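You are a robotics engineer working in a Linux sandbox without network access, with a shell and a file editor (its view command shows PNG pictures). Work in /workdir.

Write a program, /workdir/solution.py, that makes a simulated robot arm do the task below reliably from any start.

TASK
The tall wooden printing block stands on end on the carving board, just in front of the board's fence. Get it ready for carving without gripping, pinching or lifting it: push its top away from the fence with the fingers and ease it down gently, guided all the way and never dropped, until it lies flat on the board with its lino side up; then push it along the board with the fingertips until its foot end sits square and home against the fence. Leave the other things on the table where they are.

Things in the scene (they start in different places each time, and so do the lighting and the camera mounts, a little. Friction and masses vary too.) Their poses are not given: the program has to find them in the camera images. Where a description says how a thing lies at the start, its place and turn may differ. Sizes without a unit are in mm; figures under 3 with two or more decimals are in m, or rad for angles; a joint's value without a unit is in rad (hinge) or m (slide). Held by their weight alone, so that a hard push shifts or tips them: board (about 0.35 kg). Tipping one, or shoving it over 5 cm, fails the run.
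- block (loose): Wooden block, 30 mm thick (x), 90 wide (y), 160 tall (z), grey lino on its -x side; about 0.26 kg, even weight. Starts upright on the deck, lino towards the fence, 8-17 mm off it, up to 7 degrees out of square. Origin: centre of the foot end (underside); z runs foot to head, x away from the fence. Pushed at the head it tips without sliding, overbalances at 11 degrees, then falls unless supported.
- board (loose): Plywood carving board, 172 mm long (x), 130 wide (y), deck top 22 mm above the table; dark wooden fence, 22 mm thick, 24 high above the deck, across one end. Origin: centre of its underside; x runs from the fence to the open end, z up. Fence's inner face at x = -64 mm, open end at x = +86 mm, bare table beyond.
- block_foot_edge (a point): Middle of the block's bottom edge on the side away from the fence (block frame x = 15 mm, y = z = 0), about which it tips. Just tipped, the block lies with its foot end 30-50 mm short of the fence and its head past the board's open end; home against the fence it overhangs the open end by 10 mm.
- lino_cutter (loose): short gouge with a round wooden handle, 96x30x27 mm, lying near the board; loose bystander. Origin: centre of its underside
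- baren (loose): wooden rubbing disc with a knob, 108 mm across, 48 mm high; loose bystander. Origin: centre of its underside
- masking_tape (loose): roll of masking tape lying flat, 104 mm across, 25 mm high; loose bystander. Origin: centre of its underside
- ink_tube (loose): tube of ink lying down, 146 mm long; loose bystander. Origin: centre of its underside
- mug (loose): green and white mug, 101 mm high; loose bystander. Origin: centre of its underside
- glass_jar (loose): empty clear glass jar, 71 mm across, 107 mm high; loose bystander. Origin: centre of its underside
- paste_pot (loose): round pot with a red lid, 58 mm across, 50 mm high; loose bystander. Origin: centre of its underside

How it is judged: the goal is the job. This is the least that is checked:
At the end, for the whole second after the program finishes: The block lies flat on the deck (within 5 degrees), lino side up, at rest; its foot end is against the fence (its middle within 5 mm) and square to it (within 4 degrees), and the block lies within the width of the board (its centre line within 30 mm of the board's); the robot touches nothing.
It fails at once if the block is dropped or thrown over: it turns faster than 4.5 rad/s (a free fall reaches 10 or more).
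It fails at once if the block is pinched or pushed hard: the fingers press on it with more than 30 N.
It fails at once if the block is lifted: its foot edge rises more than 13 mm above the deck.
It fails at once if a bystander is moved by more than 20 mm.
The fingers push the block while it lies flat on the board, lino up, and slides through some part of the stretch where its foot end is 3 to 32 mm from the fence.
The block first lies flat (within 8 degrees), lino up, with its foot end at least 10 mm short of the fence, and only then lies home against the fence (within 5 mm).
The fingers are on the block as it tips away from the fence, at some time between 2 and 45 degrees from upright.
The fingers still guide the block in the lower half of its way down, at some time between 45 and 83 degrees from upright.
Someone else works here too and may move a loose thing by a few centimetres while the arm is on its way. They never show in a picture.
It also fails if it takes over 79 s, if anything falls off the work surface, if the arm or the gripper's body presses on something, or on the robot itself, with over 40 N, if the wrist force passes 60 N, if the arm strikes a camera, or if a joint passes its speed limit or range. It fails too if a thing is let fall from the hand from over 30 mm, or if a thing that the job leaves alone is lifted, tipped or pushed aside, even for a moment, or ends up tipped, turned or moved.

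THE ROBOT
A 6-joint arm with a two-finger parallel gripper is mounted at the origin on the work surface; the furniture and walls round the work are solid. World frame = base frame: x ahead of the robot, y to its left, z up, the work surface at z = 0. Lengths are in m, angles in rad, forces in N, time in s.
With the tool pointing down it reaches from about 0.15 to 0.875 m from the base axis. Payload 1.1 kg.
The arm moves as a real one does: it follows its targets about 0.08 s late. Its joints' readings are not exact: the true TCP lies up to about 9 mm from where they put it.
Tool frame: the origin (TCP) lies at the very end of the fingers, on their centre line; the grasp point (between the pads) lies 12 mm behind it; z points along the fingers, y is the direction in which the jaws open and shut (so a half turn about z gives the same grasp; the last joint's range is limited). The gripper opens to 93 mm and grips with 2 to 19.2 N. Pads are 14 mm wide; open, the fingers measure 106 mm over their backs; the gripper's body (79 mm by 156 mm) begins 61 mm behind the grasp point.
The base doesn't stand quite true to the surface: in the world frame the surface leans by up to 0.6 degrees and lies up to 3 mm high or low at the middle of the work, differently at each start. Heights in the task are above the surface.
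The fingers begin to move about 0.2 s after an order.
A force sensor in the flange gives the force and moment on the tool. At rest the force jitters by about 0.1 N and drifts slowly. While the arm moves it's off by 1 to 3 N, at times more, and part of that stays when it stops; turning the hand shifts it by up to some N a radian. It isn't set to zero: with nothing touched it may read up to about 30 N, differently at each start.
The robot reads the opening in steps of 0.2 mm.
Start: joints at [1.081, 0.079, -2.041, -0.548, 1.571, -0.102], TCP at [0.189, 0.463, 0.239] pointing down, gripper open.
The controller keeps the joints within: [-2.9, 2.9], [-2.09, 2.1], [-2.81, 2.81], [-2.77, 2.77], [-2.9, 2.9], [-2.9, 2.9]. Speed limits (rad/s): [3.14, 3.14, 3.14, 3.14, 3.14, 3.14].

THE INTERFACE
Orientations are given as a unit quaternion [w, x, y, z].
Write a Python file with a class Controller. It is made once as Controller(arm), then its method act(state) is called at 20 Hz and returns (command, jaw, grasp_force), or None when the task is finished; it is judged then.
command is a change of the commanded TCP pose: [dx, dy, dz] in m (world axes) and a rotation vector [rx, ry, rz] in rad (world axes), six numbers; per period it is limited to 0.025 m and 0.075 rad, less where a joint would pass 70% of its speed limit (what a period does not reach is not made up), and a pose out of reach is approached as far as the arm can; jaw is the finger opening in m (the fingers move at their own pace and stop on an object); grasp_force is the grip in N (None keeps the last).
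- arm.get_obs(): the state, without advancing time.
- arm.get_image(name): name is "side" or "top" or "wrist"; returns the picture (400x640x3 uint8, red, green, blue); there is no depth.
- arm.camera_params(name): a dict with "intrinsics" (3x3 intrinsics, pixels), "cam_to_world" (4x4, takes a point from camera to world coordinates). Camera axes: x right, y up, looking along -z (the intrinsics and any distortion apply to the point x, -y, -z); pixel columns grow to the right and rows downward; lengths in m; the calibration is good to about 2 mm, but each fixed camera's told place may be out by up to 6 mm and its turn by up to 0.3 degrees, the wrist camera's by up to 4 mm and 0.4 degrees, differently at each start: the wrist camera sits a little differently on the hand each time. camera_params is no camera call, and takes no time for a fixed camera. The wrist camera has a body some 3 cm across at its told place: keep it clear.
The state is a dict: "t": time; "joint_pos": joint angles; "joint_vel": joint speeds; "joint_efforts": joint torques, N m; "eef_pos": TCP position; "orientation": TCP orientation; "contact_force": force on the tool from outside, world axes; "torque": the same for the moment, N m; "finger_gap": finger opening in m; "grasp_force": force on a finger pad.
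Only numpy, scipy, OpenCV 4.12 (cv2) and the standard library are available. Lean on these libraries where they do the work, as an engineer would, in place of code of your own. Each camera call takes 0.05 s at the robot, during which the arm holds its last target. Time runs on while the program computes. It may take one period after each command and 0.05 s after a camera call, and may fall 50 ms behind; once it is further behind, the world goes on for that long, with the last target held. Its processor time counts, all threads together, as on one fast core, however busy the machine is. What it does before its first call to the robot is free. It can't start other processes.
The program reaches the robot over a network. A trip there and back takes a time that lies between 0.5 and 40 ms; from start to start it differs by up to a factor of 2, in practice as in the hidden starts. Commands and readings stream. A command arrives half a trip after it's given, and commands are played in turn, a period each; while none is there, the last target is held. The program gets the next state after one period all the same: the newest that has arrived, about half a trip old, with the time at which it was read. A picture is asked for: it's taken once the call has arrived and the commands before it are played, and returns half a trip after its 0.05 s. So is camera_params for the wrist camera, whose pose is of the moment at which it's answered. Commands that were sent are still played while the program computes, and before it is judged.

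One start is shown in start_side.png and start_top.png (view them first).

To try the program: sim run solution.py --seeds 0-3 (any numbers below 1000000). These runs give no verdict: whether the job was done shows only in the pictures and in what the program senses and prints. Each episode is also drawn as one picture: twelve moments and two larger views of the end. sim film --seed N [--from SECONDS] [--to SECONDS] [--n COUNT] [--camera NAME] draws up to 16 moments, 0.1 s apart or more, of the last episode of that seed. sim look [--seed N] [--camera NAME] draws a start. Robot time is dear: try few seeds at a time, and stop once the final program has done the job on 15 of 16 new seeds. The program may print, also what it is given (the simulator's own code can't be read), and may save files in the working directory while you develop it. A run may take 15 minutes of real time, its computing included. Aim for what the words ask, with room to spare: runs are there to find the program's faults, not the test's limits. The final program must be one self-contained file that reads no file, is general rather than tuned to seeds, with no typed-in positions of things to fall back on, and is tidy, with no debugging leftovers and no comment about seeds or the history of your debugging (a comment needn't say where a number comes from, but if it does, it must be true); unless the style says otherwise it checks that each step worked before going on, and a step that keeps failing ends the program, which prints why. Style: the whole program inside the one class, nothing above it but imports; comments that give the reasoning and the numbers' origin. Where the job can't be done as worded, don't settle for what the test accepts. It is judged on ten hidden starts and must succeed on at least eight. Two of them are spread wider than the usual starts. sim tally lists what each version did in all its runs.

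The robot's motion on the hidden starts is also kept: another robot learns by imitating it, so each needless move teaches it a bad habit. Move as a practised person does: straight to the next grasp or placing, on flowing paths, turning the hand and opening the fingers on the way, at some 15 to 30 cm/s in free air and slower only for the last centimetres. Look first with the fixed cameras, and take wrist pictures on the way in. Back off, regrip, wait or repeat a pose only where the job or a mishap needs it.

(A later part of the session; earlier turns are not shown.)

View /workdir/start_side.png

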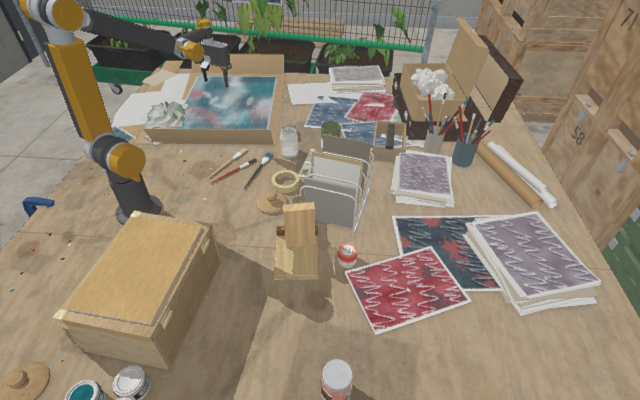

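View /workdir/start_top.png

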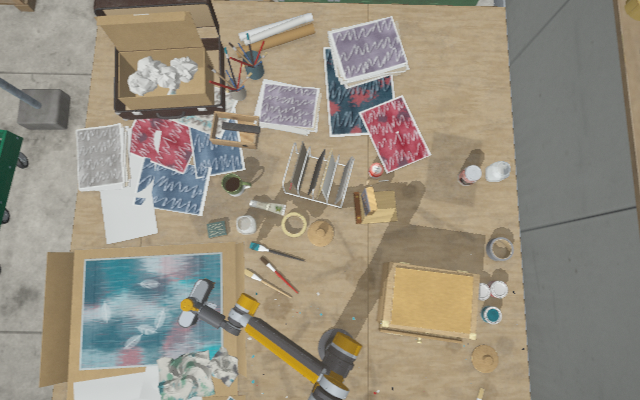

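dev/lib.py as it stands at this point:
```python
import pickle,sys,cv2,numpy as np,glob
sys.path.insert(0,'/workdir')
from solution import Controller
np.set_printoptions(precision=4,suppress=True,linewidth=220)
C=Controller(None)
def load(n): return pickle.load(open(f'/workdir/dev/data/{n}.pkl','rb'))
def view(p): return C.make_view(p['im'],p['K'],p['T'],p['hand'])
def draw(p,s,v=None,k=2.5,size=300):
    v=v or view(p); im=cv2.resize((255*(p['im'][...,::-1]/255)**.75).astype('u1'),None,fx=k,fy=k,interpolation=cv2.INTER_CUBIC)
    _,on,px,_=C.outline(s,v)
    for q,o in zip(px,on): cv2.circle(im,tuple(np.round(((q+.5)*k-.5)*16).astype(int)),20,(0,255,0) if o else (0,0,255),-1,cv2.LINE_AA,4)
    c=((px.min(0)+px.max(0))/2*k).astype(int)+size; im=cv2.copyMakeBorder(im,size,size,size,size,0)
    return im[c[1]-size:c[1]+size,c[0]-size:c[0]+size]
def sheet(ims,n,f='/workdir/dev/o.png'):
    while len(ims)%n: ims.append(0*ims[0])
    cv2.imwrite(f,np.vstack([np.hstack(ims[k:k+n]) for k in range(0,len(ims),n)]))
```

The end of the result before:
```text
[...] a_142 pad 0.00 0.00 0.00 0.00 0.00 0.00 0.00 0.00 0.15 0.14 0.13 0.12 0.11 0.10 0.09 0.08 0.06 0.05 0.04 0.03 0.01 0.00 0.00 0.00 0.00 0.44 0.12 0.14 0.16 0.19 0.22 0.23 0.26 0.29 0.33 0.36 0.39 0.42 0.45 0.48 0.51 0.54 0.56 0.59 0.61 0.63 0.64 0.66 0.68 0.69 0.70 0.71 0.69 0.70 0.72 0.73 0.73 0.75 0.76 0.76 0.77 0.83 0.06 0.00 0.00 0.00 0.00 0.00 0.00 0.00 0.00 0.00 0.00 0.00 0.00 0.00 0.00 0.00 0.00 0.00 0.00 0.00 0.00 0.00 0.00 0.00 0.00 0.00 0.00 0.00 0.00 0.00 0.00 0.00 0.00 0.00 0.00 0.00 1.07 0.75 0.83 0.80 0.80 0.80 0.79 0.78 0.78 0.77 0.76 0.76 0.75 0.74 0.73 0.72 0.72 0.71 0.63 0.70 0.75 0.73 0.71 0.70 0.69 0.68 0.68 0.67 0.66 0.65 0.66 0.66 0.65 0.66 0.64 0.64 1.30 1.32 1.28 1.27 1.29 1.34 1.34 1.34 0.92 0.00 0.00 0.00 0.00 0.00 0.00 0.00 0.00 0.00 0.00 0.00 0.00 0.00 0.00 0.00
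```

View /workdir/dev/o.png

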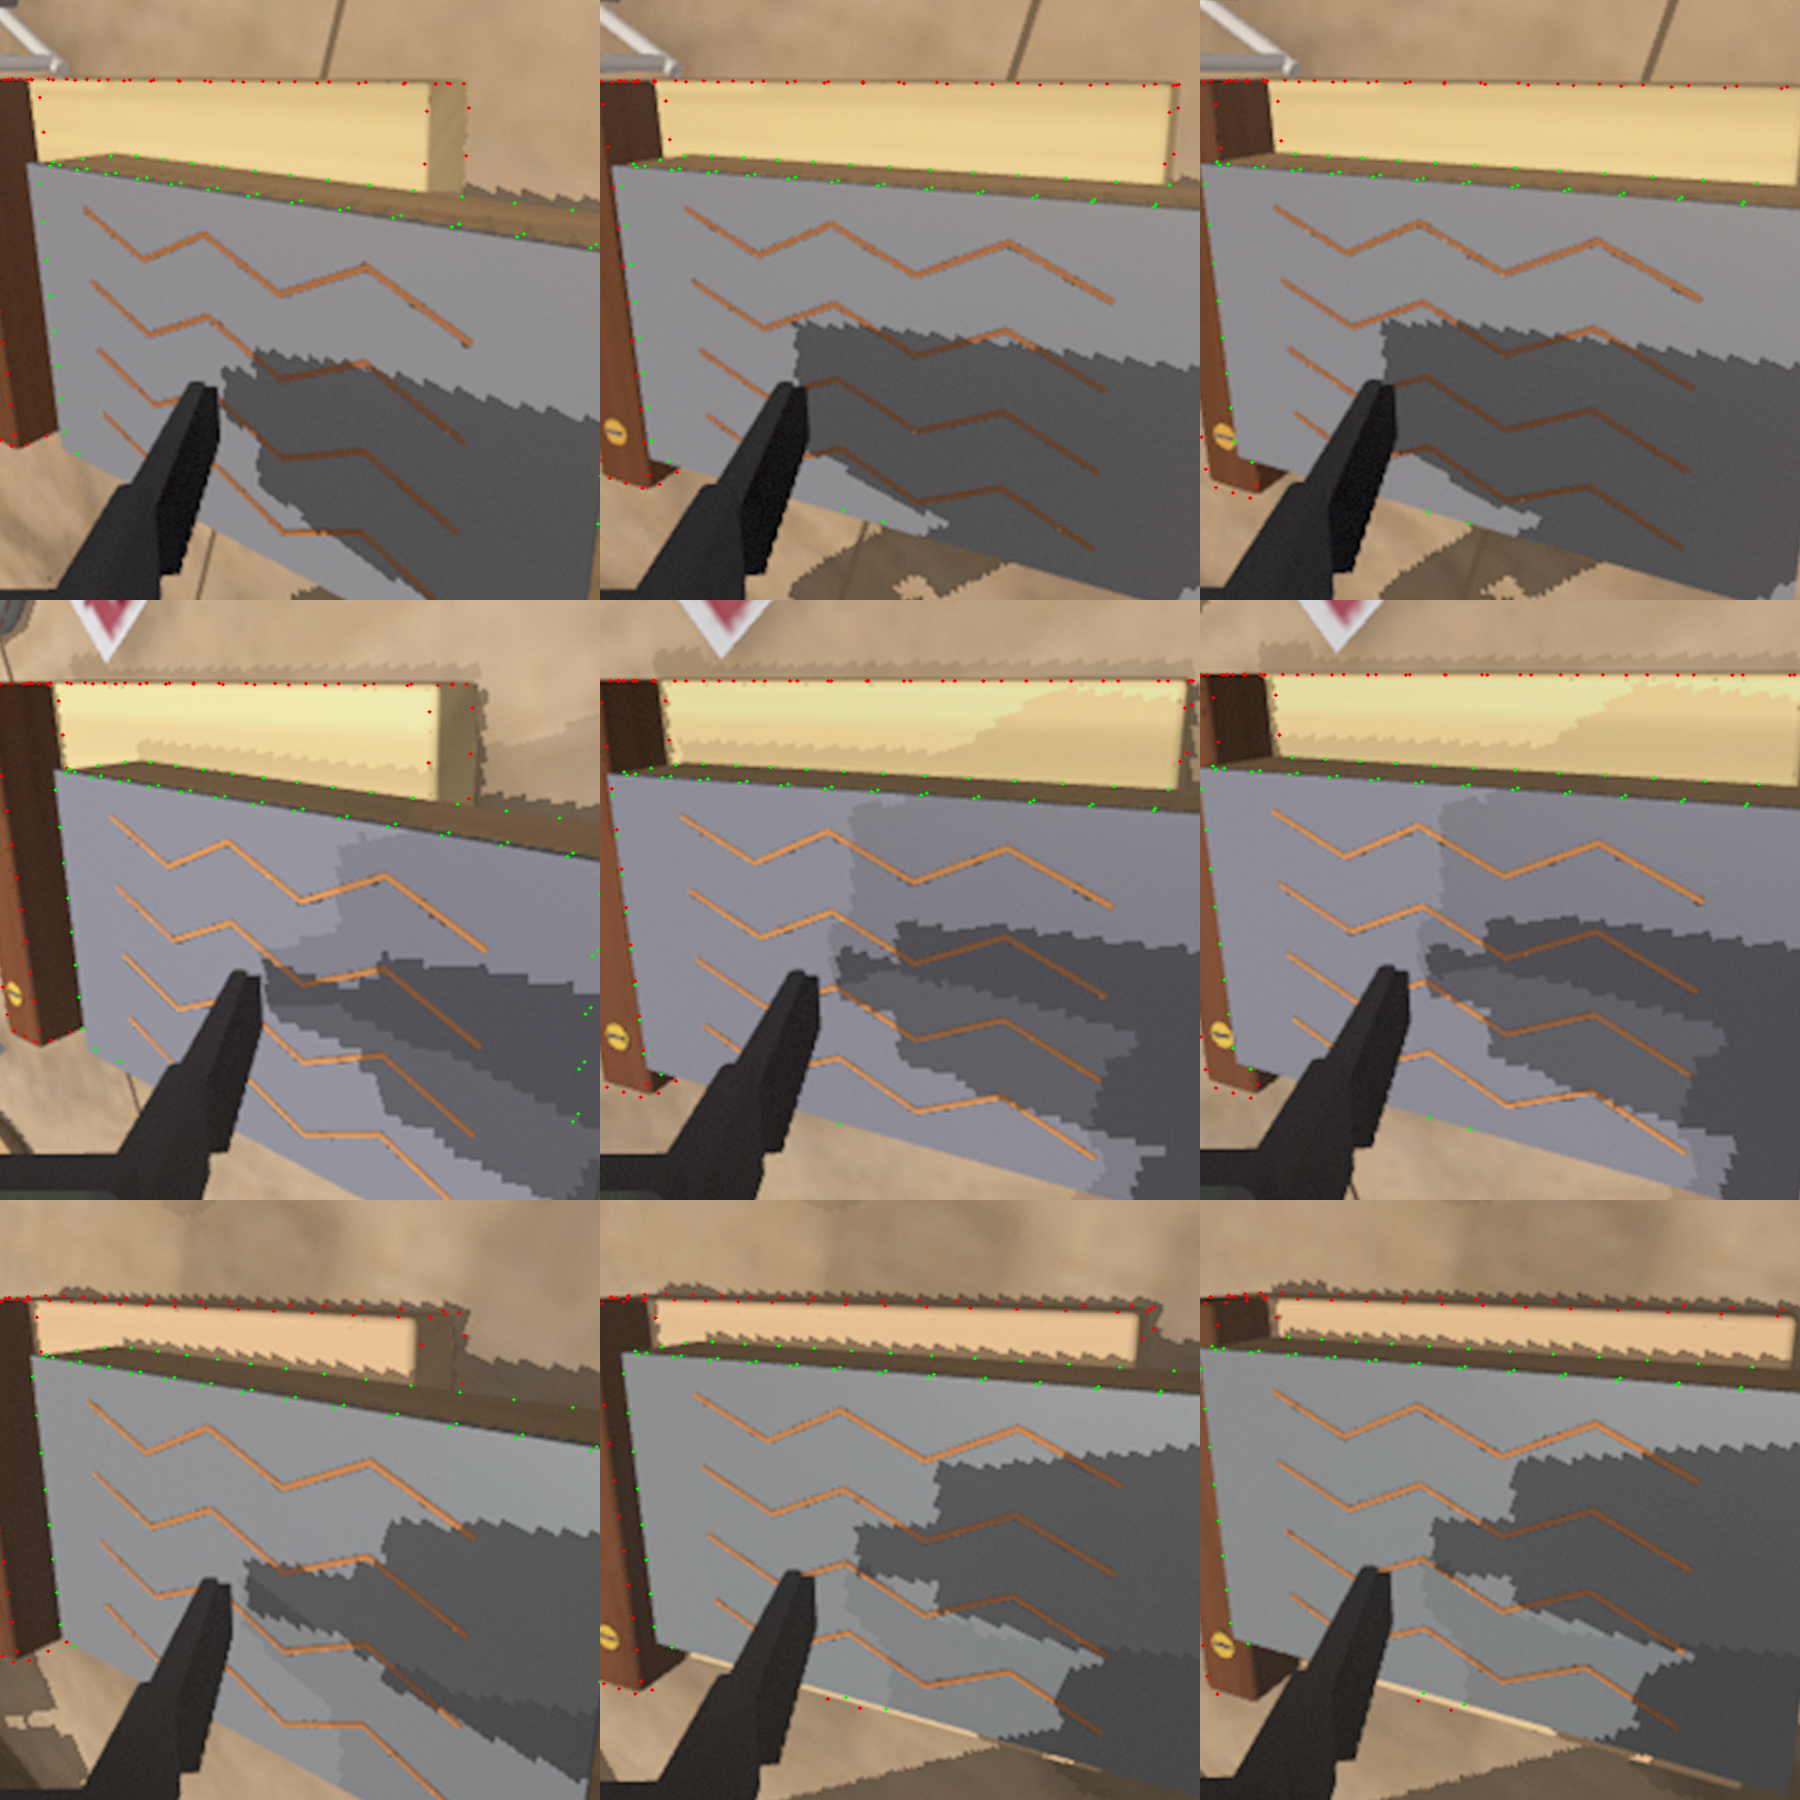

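```bash
cd /workdir/dev; cat > cal.py <<'E'
from lib import *
from scipy.optimize import least_squares
from scipy.sparse import lil_matrix
P=[p for n in sys.argv[1:] for p in load(n)[1] if len(p['hand'])]
S=[p['fits'][-1][0].copy() for p in P]; Vs=[view(p) for p in P]
K=P[0]['K']; base=Controller.project; g=np.zeros(4)
def project(self,v,pts):
    u=(base(self,v,pts)-K[:2,2])/K[0,0]; r2=(u**2).sum(-1,keepdims=True)
    return u*(1+g[0]+g[1]*r2)*K[0,0]+K[:2,2]+g[2:4]*100
Controller.project=project
for it,reach in enumerate((3,3,2,2,2)):
    D=[]
    for s,v in zip(S,Vs):
        pts,on,px,n=C.outline(s,v); f,w=C.find_edges(v,px,n,reach); D.append((pts,on,n,f,w))
    def res(x):
        g[:]=x[:4]*mask; out=[]
        for i,(pts,on,n,f,w) in enumerate(D):
            s=np.r_[x[4+9*i:13+9*i],S[i][9]]; out.append(np.sqrt(w)*((C.project(Vs[i],C.place(s,pts,on))-f)*n).sum(1))
        return np.concatenate(out)
    mask=np.array([1,1,0,0])*(it>0); J=lil_matrix((sum(len(d[0]) for d in D),4+9*len(D))); J[:,:4]=1; k=0
    for i,d in enumerate(D): J[k:k+len(d[0]),4+9*i:13+9*i]=1; k+=len(d[0])
    r=least_squares(res,np.r_[g,np.concatenate([s[:9] for s in S])],jac_sparsity=J,loss='cauchy',f_scale=.5,x_scale='jac',max_nfev=30); res(r.x)
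    for i,s in enumerate(S): s[:9]=r.x[4+9*i:13+9*i]
    print(g,r.cost,np.median(abs(r.fun)))
print(np.array(S))
sheet([draw(P[i],S[i],size=450) for i in (2,3,5,9,10,12)],3)
E
OMP_NUM_THREADS=1 python3 cal.py a_1 a_4 a_142
cat > fr.py <<'E'
from lib import *
for n in sys.argv[1:]:
    log,_=load(n); L=[l for l in log if l[3].any()][:66]; out=[]
    for i in range(3,66):
        th=L[i-3][3][3]; k=1-max(0,1-th/C.END_TILT)**(C.END_TILT/(np.pi/2)); psi=k*np.pi/2
        out.append((np.degrees(psi),np.degrees(psi-th),2*L[i][0]['grasp_force']*.16/(9.81*(.08*np.sin(psi)-.015*np.cos(psi)))))
    o=np.array(out); o=o[(o[:,0]>25)&(o[:,2]>0)]; b=np.radians(o[:,1]); m=np.median((o[:,2]*(np.cos(b)+.7*np.sin(b)))[:4])
    print(n,'m',m.round(3)); print(o[::3,0].round(0)); print(((m/o[:,2]-np.cos(b))/np.sin(b))[::3].round(2))
E
python3 fr.py a_1 a_4 a_142
```

View /workdir/dev/o.png

```text
[-0.  0.  0.  0.] 205.95114892707426 0.22355437477587747
[-0.0007 -0.0001  0.      0.    ] 206.49771975419338 0.2238905709699202
[-0.0012  0.0002  0.      0.    ] 170.19299995828877 0.2056958902344687
[-0.0017  0.0004  0.      0.    ] 168.22877689598903 0.20336409559756122
[-0.0022  0.0006  0.      0.    ] 167.7146862726692 0.2021166291146992
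[[ 0.5136 -0.1062 -0.0103  0.0008  0.0275 -1.2488 -0.0232 -0.0023 -0.0241  0.    ]
 [ 0.5122 -0.1039 -0.0096  0.0007  0.0275 -1.2512 -0.0229 -0.0028 -0.019   0.    ]
 [ 0.5126 -0.1042 -0.0079  0.0018  0.0265 -1.2509 -0.0232 -0.0025 -0.0204  0.    ]
 [ 0.512  -0.1008 -0.0055  0.0103  0.0331 -1.251  -0.0218 -0.0026 -0.0143  1.5708]
 [ 0.5125 -0.1024 -0.0061  0.0125  0.0288 -1.2522 -0.0543 -0.0021 -0.004   1.5708]
 [ 0.5114 -0.1004 -0.0045  0.0138  0.0397 -1.2557 -0.065  -0.0016 -0.0006  1.5708]
 [ 0.5112 -0.1005 -0.005   0.0156  0.0385 -1.2561 -0.0656 -0.0014 -0.0001  1.5708]
 [ 0.6254 -0.2335 -0.0126  0.0014  0.0175 -1.8521 -0.0203 -0.0036 -0.0765  0.    ]
 [ 0.6237 -0.2326 -0.0114  0.0045  0.0213 -1.8561 -0.0204 -0.0042 -0.075   0.    ]
 [ 0.6239 -0.2329 -0.0107  0.0056  0.0232 -1.8577 -0.0205 -0.0044 -0.0732  0.    ]
 [ 0.6262 -0.2251 -0.0103  0.0317  0.0058 -1.8567 -0.0256 -0.0042 -0.0261  1.5708]
 [ 0.6245 -0.2301 -0.0072  0.0117  0.0298 -1.855  -0.0574 -0.0044  0.0016  1.5708]
 [ 0.6253 -0.2285 -0.0077  0.0257  0.0179 -1.8575 -0.0662 -0.0043 -0.001   1.5708]
 [ 0.6249 -0.2283 -0.0077  0.0188  0.0239 -1.8576 -0.0655 -0.0041  0.0008  1.5708]
 [ 0.5544 -0.3089 -0.0158  0.0161  0.0201 -1.2452 -0.0191  0.007  -0.0559  0.    ]
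 [ 0.5531 -0.3072 -0.0141  0.0158  0.0201 -1.245  -0.0191  0.0069 -0.0549  0.    ]
 [ 0.5531 -0.3078 -0.0137  0.0173  0.0202 -1.2445 -0.0193  0.0072 -0.0573  0.    ]
 [ 0.5556 -0.3096 -0.0101  0.0252  0.0117 -1.2437 -0.0225  0.0071 -0.0234  1.5708]
 [ 0.5551 -0.3088 -0.0102  0.0195  0.0143 -1.2421 -0.0481  0.0076 -0.0053  1.5708]
 [ 0.5541 -0.3073 -0.011   0.0331  0.02   -1.2487 -0.0662  0.0082 -0.0016  1.5708]
 [ 0.5537 -0.3067 -0.011   0.0329  0.0217 -1.2458 -0.066   0.0085 -0.0041  1.5708]]
a_1 m 0.208
[25. 32. 40. 49. 57. 65. 71. 76. 80. 83. 86. 89.]
[0.77 0.54 1.06 0.96 0.88 0.85 0.85 0.88 0.88 0.85 0.87 0.79]
a_4 m 0.322
[25. 32. 40. 49. 57. 65. 71. 76. 80. 83.]
[0.7  0.66 0.55 1.15 1.07 1.01 0.99 0.99 0.99 0.97]
a_142 m 0.385
[25. 32. 40. 49. 57. 65. 71. 76. 80. 83. 86.]
[0.65 0.73 0.72 0.67 0.68 0.69 0.7  0.78 0.74 0.72 0.63]
```

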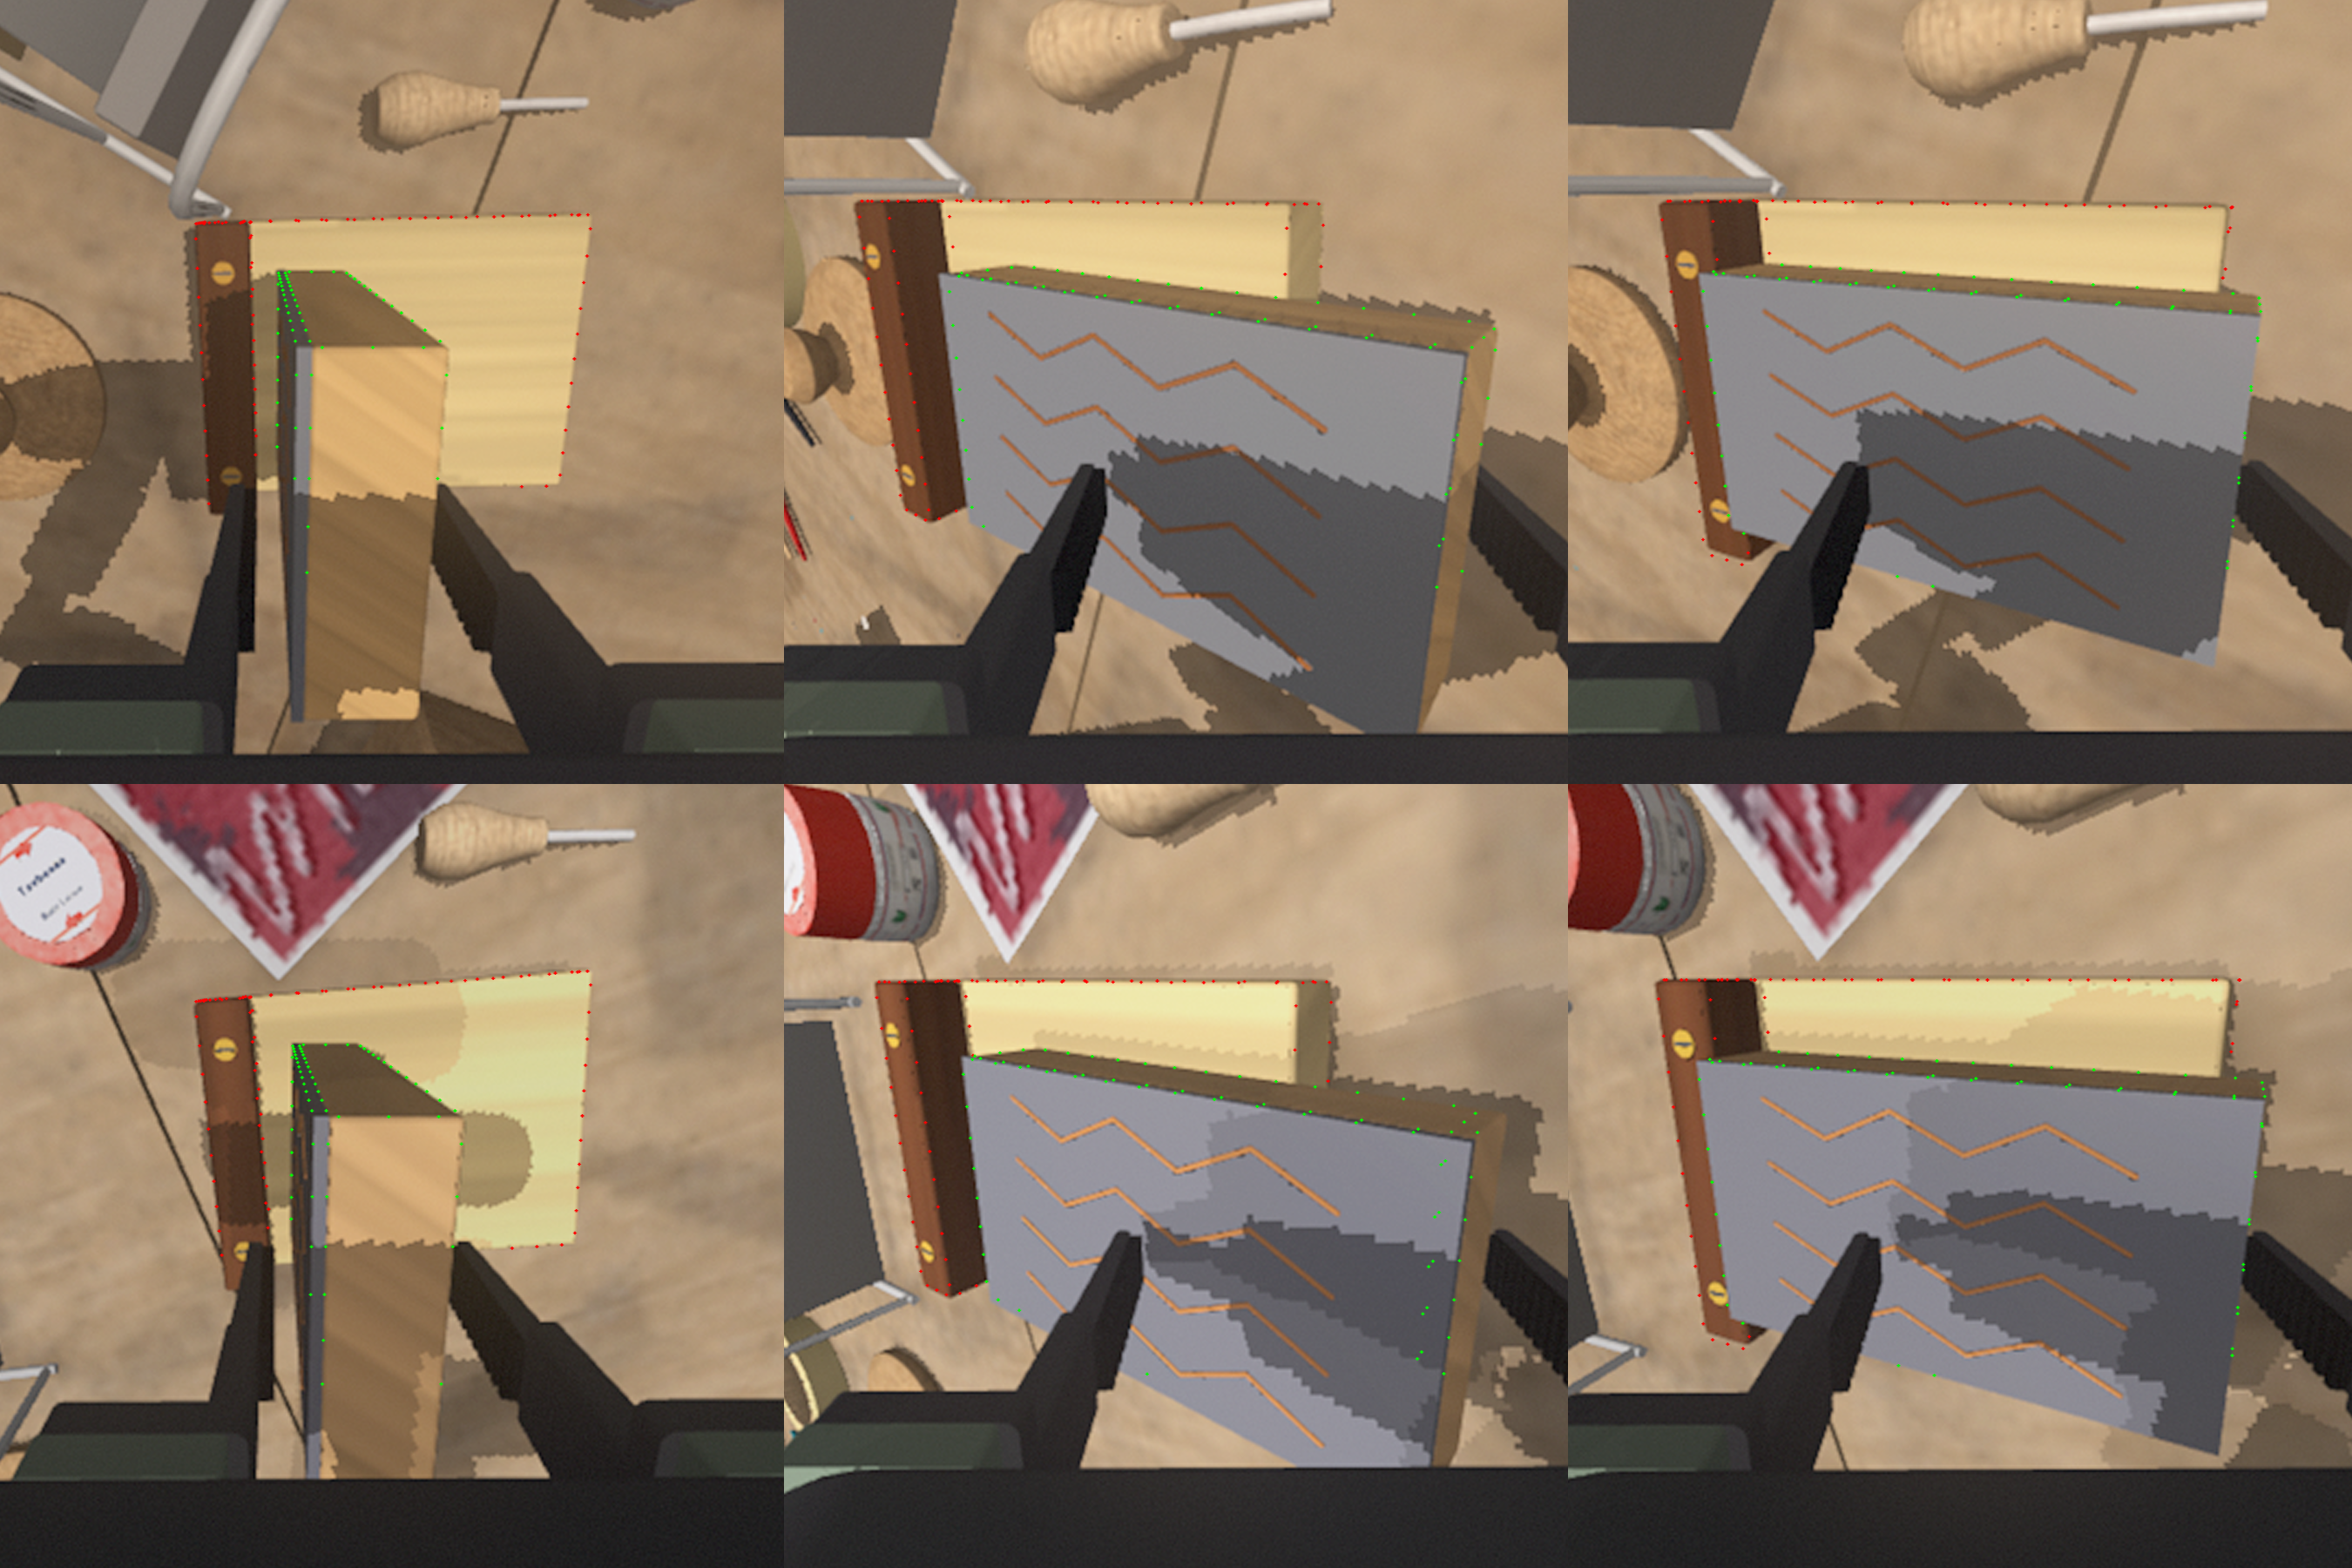

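```bash
cd /workdir/dev; cat > cal.py <<'E'
from lib import *
import itertools
P=[p for n in sys.argv[1:] for p in load(n)[1] if len(p['hand'])]
Vs=[view(p) for p in P]; S=[]
for p,v in zip(P,Vs):
    s0=p['fits'][-1][0]; c=[C.fit(s,v,C.WRIST_SIGMA,r) for s in (s0,p['prior'],p['prior']+.004*np.eye(10)[2]) for r in ((12,6,3,1.5),(3,1.5))]
    S.append(max(c,key=lambda r:r[1].sum())[0].copy())
K=P[0]['K']
def inward(pts,on):
    D=np.zeros((len(pts),3,3))
    for i,(p,o) in enumerate(zip(pts,on)):
        b=2 if o else (1 if (p[2]>.0221 or abs(p[0]+.064)<1e-6) else 0); box=[C.DECK,C.FENCE,C.BLOCK][b]
        d=1.*(abs(p-box[0])<1e-7)-1.*(abs(p-box[1])<1e-7)
        if b==2 and p[0]<-.0269: continue
        if b<2 and abs(p[2]-box[0,2])<1e-7: d[2]=0
        D[i,b]=d
    return D
for mask in ([0,0,0,0,0],[1,1,0,0,0],[0,0,1,1,1],[1,1,1,1,1]):
  g=np.zeros(5); X=[s.copy() for s in S]
  def pr(v,s,pts,on,g):
    u=(C.project(v,C.place(s,pts+np.einsum('b,ibk->ik',g[2:],Din),on))-K[:2,2])/K[0,0]; r2=(u**2).sum(-1,keepdims=True)
    return u*(1+g[0]+g[1]*r2)*K[0,0]+K[:2,2]
  for it in range(14):
    n=5+9*len(X); H=np.eye(n)*1e-3; b=np.zeros(n); cost=0; 
    for i,(s,v) in enumerate(zip(X,Vs)):
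        pts,on,px,nr=C.outline(s,v); Din=inward(pts,on); px=pr(v,s,pts,on,g); f,w=C.find_edges(v,px,nr,4 if it<7 else 2)
        r=((px-f)*nr).sum(1); J=np.zeros((len(r),n))
        for k in range(5): J[:,k]=mask[k]*((pr(v,s,pts,on,g+1e-6*np.eye(5)[k])-px)*nr).sum(1)/1e-6
        for k in range(9): J[:,5+9*i+k]=((pr(v,s+1e-6*np.eye(10)[k],pts,on,g)-px)*nr).sum(1)/1e-6
        W=w/(1+(r/(1 if it<7 else .5))**2); H+=J.T@(W[:,None]*J); b+=J.T@(W*r); cost+=(w*np.log1p((r/.5)**2)).sum()
    d=-np.linalg.solve(H,b); g+=d[:5]
    for i,s in enumerate(X): s[:9]+=d[5+9*i:14+9*i]
  print(mask,g.round(5)*[1,1,1000,1000,1000],cost)
  if mask[2] and not mask[0]: print(np.array(X))
E
OMP_NUM_THREADS=1 python3 cal.py a_1 a_4 a_142
```

```text
[0, 0, 0, 0, 0] [0. 0. 0. 0. 0.] 1409.7589069472724
[1, 1, 0, 0, 0] [-0.0249 -0.0041  0.      0.      0.    ] 1367.2722062047296
[0, 0, 1, 1, 1] [0.   0.   0.83 0.5  0.32] 1300.1756754696198
[[ 0.5135 -0.1048 -0.0078 -0.0031  0.024  -1.2478 -0.0226 -0.0023 -0.0213  0.    ]
 [ 0.5128 -0.1039 -0.0075  0.      0.0293 -1.2514 -0.0231 -0.003  -0.0171  0.    ]
 [ 0.5133 -0.1041 -0.0061  0.0011  0.0274 -1.2515 -0.0233 -0.0028 -0.0184  0.    ]
 [ 0.5143 -0.1041 -0.0027  0.006   0.0155 -1.2502 -0.0243 -0.0023 -0.0151  1.5708]
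 [ 0.5138 -0.1034 -0.004   0.0089  0.0216 -1.2506 -0.0554 -0.0021 -0.005   1.5708]
 [ 0.5125 -0.1003 -0.0039  0.0076  0.023  -1.2552 -0.0647 -0.0018  0.0002  1.5708]
 [ 0.5117 -0.0997 -0.0045  0.0038  0.0286 -1.2571 -0.0643 -0.0019  0.0037  1.5708]
 [ 0.6251 -0.2324 -0.0098 -0.002   0.02   -1.8533 -0.0198 -0.0035 -0.0808  0.    ]
 [ 0.6242 -0.2328 -0.0091  0.005   0.0229 -1.8555 -0.0207 -0.0043 -0.0732  0.    ]
 [ 0.6245 -0.2331 -0.0088  0.0054  0.0248 -1.8583 -0.0206 -0.0046 -0.071   0.    ]
 [ 0.6268 -0.2254 -0.0106  0.041   0.0016 -1.8552 -0.026  -0.0045 -0.03    1.5708]
 [ 0.6252 -0.2311 -0.0072  0.0099  0.0153 -1.8549 -0.0583 -0.0046  0.0012  1.5708]
 [ 0.6263 -0.2278 -0.0075  0.0137  0.0157 -1.8559 -0.0647 -0.0046 -0.0011  1.5708]
 [ 0.6259 -0.2278 -0.0078  0.0119  0.0182 -1.8574 -0.0646 -0.0045  0.0011  1.5708]
 [ 0.5545 -0.3075 -0.0131  0.012   0.0179 -1.2438 -0.0186  0.0068 -0.0518  0.    ]
 [ 0.5537 -0.3072 -0.0119  0.0147  0.0219 -1.2446 -0.0192  0.0067 -0.0536  0.    ]
 [ 0.5539 -0.3075 -0.0115  0.0161  0.0212 -1.245  -0.0193  0.0068 -0.0549  0.    ]
 [ 0.5559 -0.3085 -0.01    0.0197  0.0117 -1.2422 -0.0211  0.0067 -0.0231  1.5708]
 [ 0.5556 -0.308  -0.0109  0.0332  0.0152 -1.2433 -0.0482  0.007  -0.0053  1.5708]
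 [ 0.5546 -0.3063 -0.0108  0.0268  0.0179 -1.2485 -0.0652  0.0076  0.0003  1.5708]
 [ 0.5537 -0.306  -0.0106  0.0185  0.02   -1.2461 -0.0647  0.0081 -0.001   1.5708]]
[1, 1, 1, 1, 1] [-0.0115  0.0002  0.64    0.41    0.35  ] 1239.3362113675828
```

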